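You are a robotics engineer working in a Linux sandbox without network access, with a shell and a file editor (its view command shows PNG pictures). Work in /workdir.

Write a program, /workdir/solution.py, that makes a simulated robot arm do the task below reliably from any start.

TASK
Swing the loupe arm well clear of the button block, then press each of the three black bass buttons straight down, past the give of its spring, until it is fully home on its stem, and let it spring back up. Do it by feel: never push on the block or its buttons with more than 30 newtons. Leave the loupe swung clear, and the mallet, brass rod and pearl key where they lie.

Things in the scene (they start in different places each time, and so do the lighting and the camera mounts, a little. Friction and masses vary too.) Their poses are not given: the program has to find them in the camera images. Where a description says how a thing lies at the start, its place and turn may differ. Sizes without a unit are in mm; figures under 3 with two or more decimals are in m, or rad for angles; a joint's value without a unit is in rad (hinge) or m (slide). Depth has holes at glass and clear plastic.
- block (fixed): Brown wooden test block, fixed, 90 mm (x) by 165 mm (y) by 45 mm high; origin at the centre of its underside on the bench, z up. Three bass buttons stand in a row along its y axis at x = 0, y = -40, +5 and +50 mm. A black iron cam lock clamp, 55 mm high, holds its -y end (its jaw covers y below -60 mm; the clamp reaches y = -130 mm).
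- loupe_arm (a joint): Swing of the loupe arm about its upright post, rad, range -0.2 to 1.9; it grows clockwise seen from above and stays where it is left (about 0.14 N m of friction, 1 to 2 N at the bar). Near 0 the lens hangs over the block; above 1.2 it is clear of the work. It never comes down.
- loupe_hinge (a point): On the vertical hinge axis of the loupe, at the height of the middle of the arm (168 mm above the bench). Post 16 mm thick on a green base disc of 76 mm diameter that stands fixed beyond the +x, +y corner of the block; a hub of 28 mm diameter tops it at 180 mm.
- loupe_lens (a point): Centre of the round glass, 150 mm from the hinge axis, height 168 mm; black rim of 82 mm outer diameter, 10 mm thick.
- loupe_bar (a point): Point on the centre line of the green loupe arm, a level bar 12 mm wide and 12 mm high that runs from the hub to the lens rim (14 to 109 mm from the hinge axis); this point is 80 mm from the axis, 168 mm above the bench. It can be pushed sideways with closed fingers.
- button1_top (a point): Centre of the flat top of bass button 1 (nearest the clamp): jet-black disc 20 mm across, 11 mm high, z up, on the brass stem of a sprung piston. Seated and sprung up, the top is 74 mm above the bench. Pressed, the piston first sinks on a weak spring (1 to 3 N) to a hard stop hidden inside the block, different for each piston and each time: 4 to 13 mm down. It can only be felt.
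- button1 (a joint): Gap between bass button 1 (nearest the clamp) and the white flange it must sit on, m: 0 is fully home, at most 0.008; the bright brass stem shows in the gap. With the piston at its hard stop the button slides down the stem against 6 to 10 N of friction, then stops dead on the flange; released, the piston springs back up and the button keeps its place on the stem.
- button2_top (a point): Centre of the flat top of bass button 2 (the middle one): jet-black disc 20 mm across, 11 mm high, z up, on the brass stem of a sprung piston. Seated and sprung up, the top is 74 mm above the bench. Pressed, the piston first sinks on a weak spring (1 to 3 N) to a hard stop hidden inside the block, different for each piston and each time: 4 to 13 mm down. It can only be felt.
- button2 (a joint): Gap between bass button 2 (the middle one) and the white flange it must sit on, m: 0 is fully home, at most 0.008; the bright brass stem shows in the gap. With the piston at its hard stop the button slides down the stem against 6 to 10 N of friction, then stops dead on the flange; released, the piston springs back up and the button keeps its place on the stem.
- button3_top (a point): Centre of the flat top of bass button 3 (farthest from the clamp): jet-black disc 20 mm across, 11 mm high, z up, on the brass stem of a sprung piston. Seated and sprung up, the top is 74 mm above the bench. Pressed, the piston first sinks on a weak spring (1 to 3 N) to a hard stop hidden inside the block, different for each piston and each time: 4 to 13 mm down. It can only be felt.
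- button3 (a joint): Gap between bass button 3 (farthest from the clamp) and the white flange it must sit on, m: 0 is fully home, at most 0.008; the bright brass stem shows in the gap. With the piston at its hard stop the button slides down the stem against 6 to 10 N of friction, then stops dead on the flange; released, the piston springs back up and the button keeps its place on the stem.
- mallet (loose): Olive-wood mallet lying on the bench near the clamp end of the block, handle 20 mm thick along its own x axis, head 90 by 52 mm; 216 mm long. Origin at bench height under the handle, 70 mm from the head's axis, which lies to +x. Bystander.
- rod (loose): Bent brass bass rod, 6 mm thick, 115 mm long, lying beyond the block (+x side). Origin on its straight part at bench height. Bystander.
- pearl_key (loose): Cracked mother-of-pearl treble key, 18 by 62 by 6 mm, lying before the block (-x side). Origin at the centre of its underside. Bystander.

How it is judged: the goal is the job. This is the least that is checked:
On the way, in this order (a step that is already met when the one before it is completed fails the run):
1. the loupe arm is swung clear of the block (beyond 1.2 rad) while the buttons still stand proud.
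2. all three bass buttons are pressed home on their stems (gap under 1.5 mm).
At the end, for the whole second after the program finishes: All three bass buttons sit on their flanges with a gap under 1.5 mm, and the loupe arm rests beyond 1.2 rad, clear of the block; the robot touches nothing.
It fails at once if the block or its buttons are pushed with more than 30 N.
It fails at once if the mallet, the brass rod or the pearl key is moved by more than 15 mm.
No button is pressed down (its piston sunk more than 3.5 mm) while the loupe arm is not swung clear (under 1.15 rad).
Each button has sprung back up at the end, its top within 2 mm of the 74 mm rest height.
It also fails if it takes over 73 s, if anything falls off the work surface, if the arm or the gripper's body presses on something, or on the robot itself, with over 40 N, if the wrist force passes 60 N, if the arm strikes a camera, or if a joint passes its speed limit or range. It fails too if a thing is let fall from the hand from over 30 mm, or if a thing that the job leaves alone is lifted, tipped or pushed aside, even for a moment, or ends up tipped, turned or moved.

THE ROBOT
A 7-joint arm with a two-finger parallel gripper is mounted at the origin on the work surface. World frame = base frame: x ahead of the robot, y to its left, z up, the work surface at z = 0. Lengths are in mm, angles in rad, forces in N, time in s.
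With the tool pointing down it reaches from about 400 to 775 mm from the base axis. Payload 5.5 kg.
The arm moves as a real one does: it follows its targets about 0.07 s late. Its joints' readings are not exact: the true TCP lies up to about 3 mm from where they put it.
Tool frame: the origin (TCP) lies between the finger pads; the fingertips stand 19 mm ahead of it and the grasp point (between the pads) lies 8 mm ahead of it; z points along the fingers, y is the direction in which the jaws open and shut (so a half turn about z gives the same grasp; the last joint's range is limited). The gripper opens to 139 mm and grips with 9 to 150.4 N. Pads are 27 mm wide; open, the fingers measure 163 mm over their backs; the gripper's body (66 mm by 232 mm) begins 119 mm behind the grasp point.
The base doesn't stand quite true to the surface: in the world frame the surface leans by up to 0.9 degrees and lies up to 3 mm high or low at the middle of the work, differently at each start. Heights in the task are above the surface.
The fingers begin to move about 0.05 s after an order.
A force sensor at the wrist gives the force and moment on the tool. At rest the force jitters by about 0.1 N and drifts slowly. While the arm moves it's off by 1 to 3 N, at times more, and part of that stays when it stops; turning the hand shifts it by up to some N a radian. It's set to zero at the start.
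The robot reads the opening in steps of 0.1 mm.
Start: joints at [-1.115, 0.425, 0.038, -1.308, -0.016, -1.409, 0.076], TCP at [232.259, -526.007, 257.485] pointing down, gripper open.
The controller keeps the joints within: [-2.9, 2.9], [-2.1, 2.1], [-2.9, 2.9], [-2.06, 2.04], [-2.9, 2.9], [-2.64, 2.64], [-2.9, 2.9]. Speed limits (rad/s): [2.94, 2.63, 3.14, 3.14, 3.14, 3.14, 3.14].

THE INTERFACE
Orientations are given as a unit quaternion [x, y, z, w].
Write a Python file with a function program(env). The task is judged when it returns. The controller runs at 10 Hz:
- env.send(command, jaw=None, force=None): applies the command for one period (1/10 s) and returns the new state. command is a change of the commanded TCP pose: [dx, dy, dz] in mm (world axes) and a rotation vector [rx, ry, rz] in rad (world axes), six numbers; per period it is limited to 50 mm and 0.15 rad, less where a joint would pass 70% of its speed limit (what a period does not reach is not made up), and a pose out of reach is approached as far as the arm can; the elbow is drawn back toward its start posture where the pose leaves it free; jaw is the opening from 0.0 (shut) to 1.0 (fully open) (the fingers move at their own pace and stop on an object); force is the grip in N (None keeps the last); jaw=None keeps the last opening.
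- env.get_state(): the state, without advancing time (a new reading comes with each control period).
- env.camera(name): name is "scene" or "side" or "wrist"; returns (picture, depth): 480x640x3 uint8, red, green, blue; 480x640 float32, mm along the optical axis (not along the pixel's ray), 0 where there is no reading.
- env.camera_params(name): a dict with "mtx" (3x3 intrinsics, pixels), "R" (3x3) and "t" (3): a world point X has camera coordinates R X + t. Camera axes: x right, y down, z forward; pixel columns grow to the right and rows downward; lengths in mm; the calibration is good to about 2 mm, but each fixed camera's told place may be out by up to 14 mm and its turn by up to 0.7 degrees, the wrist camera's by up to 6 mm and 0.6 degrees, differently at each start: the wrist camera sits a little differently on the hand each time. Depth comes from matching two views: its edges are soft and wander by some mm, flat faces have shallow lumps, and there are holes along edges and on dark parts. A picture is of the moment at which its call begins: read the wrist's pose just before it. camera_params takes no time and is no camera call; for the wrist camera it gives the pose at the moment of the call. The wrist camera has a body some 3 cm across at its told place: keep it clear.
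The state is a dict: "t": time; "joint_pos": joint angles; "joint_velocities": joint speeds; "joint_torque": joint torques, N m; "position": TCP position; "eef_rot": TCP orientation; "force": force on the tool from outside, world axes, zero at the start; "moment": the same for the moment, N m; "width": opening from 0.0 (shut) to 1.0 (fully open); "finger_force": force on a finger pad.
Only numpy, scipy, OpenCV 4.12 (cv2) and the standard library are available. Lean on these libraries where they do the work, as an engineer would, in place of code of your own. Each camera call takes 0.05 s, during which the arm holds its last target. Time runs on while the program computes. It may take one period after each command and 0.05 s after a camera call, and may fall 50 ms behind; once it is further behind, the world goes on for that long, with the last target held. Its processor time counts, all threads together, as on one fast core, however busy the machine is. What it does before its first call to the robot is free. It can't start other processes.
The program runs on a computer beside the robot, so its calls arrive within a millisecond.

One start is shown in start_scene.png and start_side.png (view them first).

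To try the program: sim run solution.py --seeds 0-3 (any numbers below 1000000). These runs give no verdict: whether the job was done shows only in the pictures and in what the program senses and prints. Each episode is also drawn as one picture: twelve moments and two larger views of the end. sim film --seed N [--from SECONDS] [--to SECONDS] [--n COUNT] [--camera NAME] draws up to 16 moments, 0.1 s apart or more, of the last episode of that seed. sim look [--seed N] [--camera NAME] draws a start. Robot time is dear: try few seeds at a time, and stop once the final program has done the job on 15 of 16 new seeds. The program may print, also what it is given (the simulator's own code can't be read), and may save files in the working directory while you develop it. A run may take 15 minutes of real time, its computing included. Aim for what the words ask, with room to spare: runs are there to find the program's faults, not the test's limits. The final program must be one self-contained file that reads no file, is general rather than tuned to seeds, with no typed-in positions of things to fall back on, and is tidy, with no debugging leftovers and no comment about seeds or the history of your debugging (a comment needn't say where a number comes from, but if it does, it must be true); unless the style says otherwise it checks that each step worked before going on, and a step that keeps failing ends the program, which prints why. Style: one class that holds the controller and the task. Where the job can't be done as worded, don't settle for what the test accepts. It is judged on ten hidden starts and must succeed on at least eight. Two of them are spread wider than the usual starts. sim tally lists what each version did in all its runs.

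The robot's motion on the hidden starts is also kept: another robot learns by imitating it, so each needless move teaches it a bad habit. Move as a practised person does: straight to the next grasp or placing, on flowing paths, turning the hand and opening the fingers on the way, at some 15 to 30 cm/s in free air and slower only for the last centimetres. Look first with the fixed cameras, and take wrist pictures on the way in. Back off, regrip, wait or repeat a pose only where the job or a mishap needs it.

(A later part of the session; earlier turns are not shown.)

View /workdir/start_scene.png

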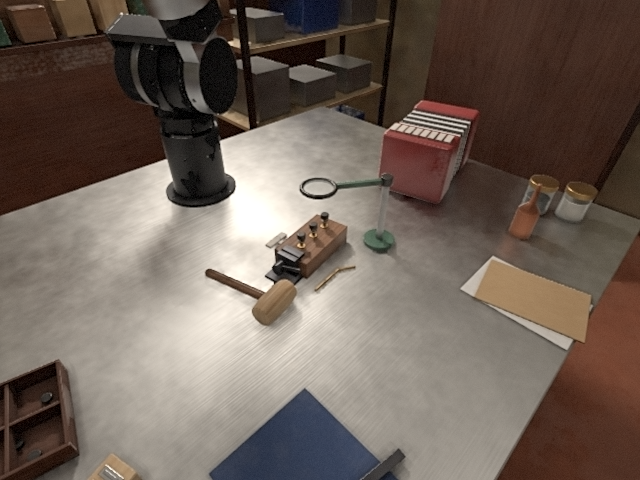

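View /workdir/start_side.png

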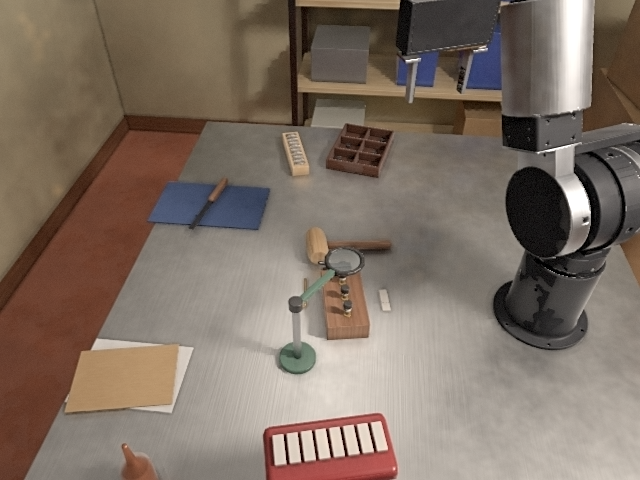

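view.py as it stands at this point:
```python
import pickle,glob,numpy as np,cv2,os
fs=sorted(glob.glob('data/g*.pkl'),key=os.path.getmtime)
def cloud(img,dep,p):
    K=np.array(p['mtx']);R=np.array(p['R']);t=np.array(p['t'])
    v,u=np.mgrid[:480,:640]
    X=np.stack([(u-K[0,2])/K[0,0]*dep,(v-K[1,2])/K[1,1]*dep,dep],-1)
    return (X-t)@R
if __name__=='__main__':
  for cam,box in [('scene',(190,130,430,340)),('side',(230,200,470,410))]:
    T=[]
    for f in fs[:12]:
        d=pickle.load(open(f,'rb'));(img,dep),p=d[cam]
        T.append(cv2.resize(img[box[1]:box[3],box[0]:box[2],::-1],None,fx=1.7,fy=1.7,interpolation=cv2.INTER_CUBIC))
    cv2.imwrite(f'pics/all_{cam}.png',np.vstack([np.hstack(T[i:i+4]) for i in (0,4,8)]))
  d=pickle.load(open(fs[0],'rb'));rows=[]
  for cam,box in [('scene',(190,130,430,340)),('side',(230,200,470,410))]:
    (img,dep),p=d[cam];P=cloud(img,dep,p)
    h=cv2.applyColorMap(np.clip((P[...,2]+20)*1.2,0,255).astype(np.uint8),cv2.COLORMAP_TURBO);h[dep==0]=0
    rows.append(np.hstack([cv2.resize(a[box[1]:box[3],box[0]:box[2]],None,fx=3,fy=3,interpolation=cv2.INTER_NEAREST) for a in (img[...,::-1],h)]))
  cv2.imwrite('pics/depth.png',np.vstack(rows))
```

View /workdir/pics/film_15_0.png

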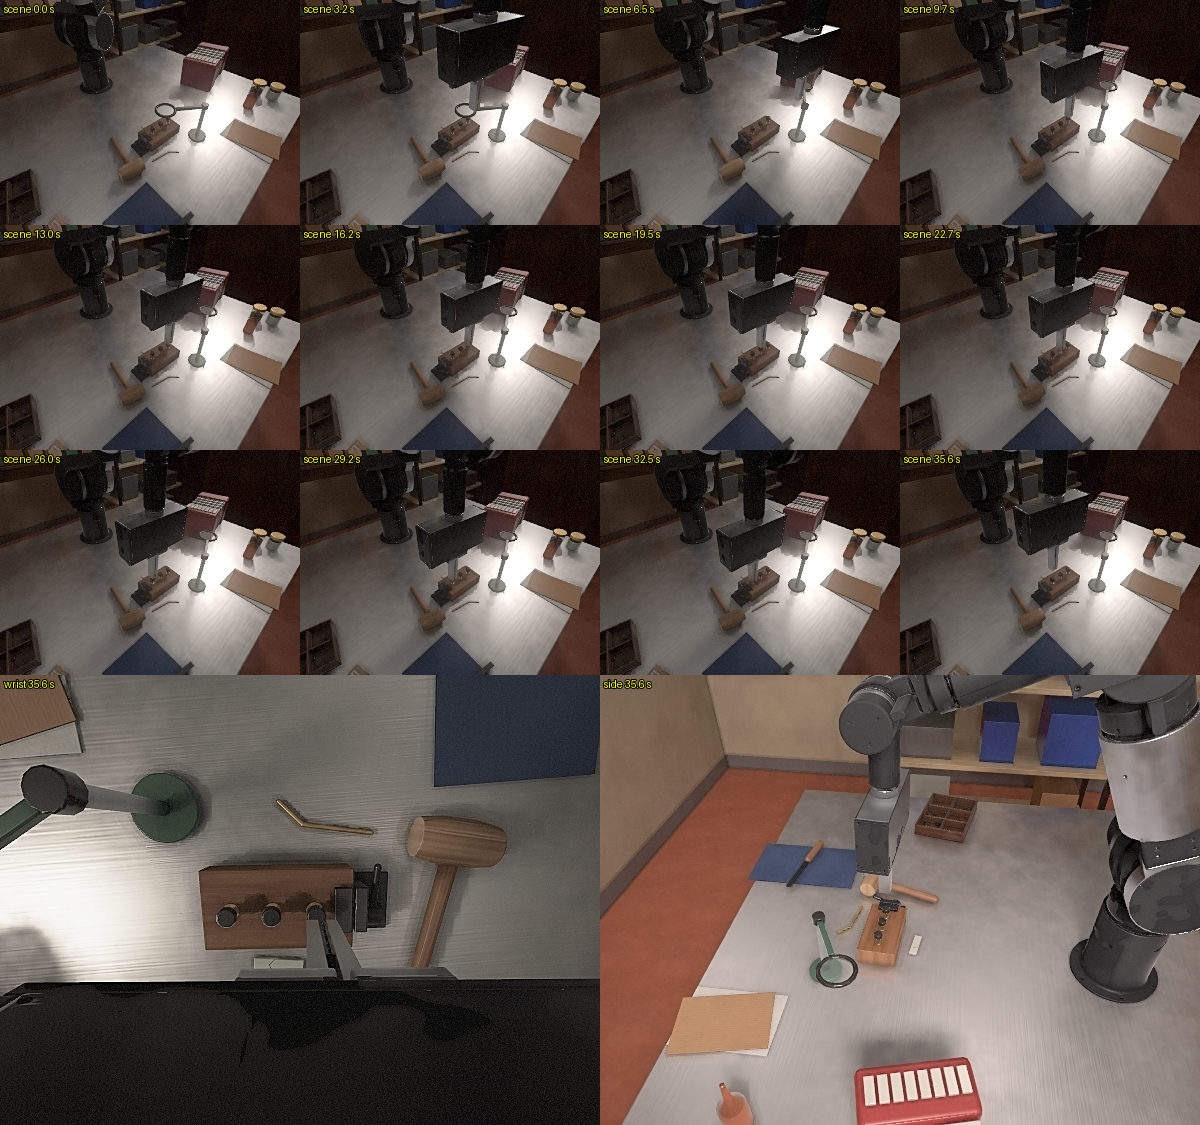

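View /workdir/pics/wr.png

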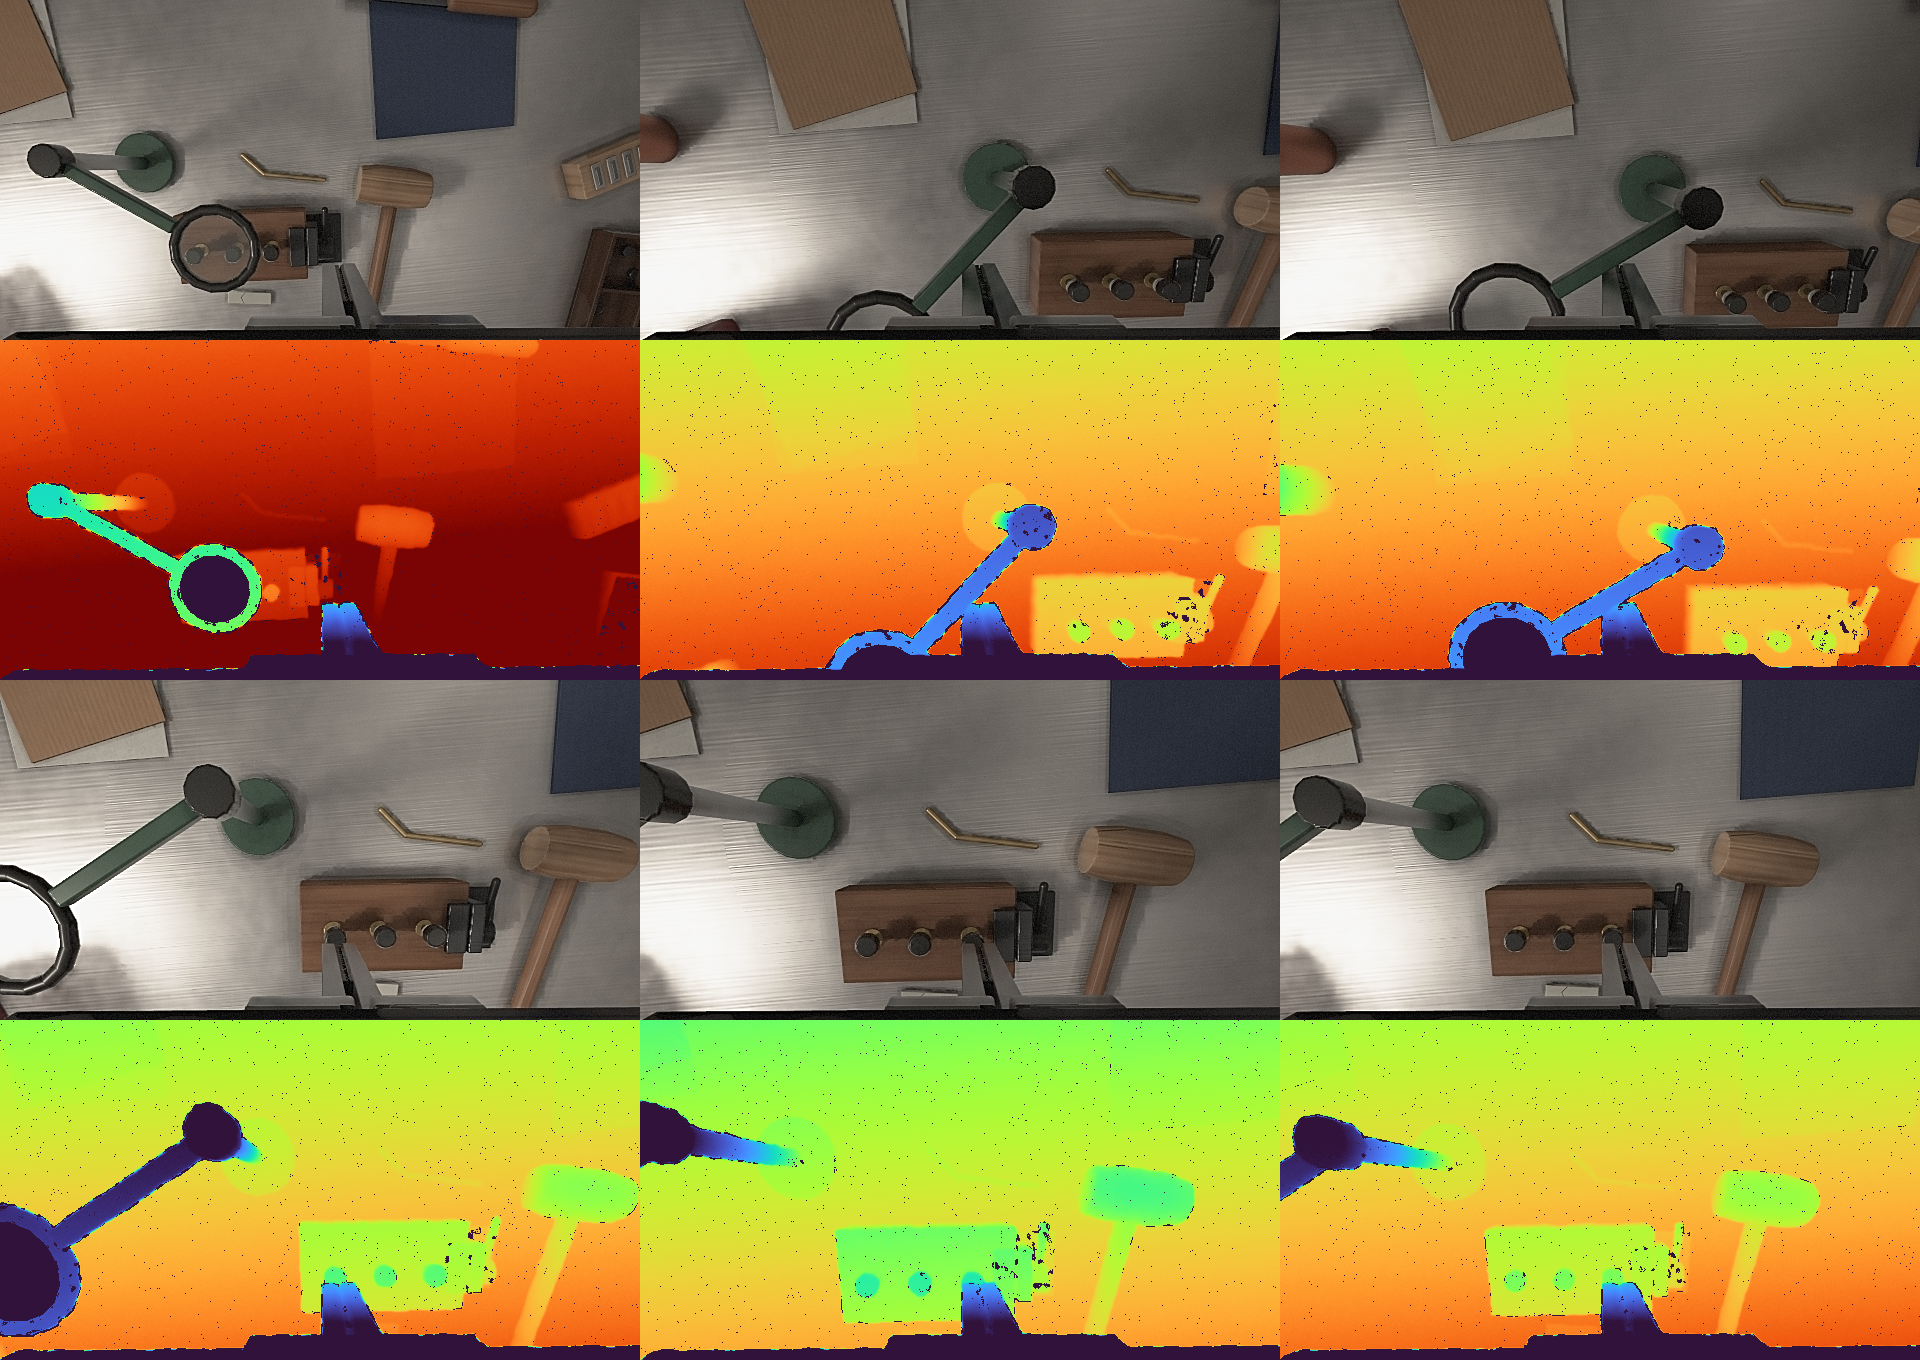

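```bash
cd /workdir; cat > an2.py <<'E'
from view import *
from scipy.spatial.transform import Rotation as Ro
np.set_printoptions(precision=2,suppress=True,linewidth=200)
L=pickle.load(open('data/e-327470.pkl','rb'))
def tool(im,pr,s): return (cloud(*im,pr)-s['position'])@Ro.from_quat(s['eef_rot']).as_matrix()
tag,im,pr,s,s0=L['pics'][1]
P=tool(im,pr,s0)
for r in range(256,320,3): print(r,'x',P[r,316:372:4,0].round(0),'\n    z',P[r,316:372:4,2].round(0),'\n    y',P[r,316:372:4,1].round(0)) if r<275 or r%4==0 else 0
T=[]
for k in (1,4):
  tag,im,pr,s,s0=L['pics'][k]
  T+=[cv2.resize(a[235:335,290:400],None,fx=4,fy=4,interpolation=cv2.INTER_NEAREST) for a in (cv2.convertScaleAbs(im[0][...,::-1],alpha=1.8),cv2.applyColorMap(np.clip((im[1]-150)*1.2,0,255).astype(np.uint8),cv2.COLORMAP_TURBO))]
def scat(P,ax,c):
    I=np.full((400,440,3),255,np.uint8);Q=P[(abs(P[...,0])<45)&(abs(P[...,1])<100)&(P[...,2]<40)&(P[...,2]>-120)]
    for q in Q: cv2.circle(I,(int(220+q[ax]*c),int(300+q[2]*2.4)),0,(0,0,0))
    cv2.line(I,(220,0),(220,400),(0,0,255));cv2.line(I,(0,345),(440,345),(0,0,255));return I
tag,im,pr,s,s0=L['pics'][0];P0=tool(im,pr,s0)
cv2.imwrite('pics/f.png',np.vstack([np.hstack(T),np.hstack([scat(P,0,2.4),scat(P,1,2.4),scat(P0,0,2.4),scat(P0,1,2.4)])]))
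E
python3 an2.py
```

View /workdir/pics/f.png

```text
256 x [-33. -38.  81. -38. -39. -46. -45. -48. -48. -48. -48. -48. -48. -48.] 
    z [ 186.  205. -222.  206.  210.  233.  231.  241.  241.  241.  240.  241.  241.  240.] 
    y [-15. -10. -17.   1.   6.  13.  19.  25.  31.  36.  42.  48.  54.  59.]
259 x [-37. -44. -48. -49. -50. -50. -50. -52. -52. -53. -53. -52. -52. -53.] 
    z [186. 212. 225. 228. 232. 232. 233. 241. 241. 241. 242. 240. 241. 241.] 
    y [-15. -10.  -4.   2.   8.  13.  19.  25.  31.  37.  42.  48.  54.  59.]
262 x [-41. -53.  81.  81.  81. -54. -56.  81.  81. -33. -56. -57. -57. -57.] 
    z [ 187.  227. -222. -222. -222.  231.  236. -222. -222.  161.  238.  241.  241.  241.] 
    y [-15.  -9. -17. -17. -17.  13.  19. -17. -17.  28.  42.  48.  54.  60.]
265 x [-48. -59.   9.  10.  10.   5.  -1.  10.  10.  10.  81. -61. -61. -62.] 
    z [ 196.  235.   13.   11.   10.   25.   45.    9.   10.   10. -222.  239.  240.  242.] 
    y [-15.  -9. -10.  -7.  -4.  -0.   4.   4.   7.  10. -17.  48.  54.  60.]
268 x [-66. -65.   9.   9.  10.   9.   7.   9.  10.   9.   5. -65. -66. -66.] 
    z [241. 237.   6.   5.   4.   7.  12.   4.   3.   5.  18. 239. 241. 240.] 
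    y [-15.  -9. -10.  -7.  -5.  -2.   2.   4.   7.  10.  14.  48.  54.  60.]
271 x [-70. -68.   8.   9.   9.   9.   8.   9.   9.   9.  10.  81. -70. -70.] 
    z [ 239.  235.    0.   -1.   -2.    0.    3.   -0.   -3.   -2.   -4. -222.  240.  240.] 
    y [-15.  -9. -10.  -8.  -5.  -2.   1.   4.   6.   9.  11. -17.  54.  60.]
274 x [-74. -74.   9.   9.  10.   9.   8.   8.   9.   9.   9.  81. -75. -74.] 
    z [ 238.  238.   -7.   -7.   -9.   -8.   -5.   -6.   -7.   -8.   -9. -222.  241.  239.] 
    y [-15.  -9. -10.  -8.  -5.  -2.   0.   3.   6.   8.  11. -17.  54.  60.]
280 x [-83. -82.   9.   9.   9.  10.   9.   8.   9.   9.   9.   9.  81. -82.] 
    z [ 239.  234.  -18.  -19.  -20.  -22.  -18.  -16.  -20.  -19.  -20.  -21. -222.  236.] 
    y [-15.  -9. -11.  -8.  -6.  -3.  -1.   2.   4.   7.   9.  12. -17.  60.]
292 x [-102.  -95.    9.    9.    9.    9.    8.    8.    9.    9.    9.    9.   10.    6.] 
    z [240. 222. -39. -40. -41. -40. -38. -38. -39. -41. -41. -41. -41. -33.] 
    y [-15.  -9. -11.  -9.  -7.  -4.  -2.   0.   3.   5.   7.   9.  11.  15.]
304 x [-120. -117.   10.    9.    9.    9.    9.    7.    6.    7.   10.    9.    9.    9.] 
    z [239. 231. -58. -57. -56. -57. -57. -52. -50. -51. -58. -58. -57. -57.] 
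    y [-15.  -9. -12. -10.  -8.  -5.  -3.  -1.   2.   4.   5.   7.   9.  11.]
316 x [ 8.  6. 21. 20. 16. 16. 81. 15. 12.  7.  4.  9.  9. 10.] 
    z [ -69.  -64.  -96.  -95.  -87.  -85. -222.  -83.  -76.  -67.  -61.  -71.  -72.  -73.] 
    y [-16. -14. -13. -11.  -9.  -7. -17.  -4.  -1.   2.   5.   5.   7.   9.]
```

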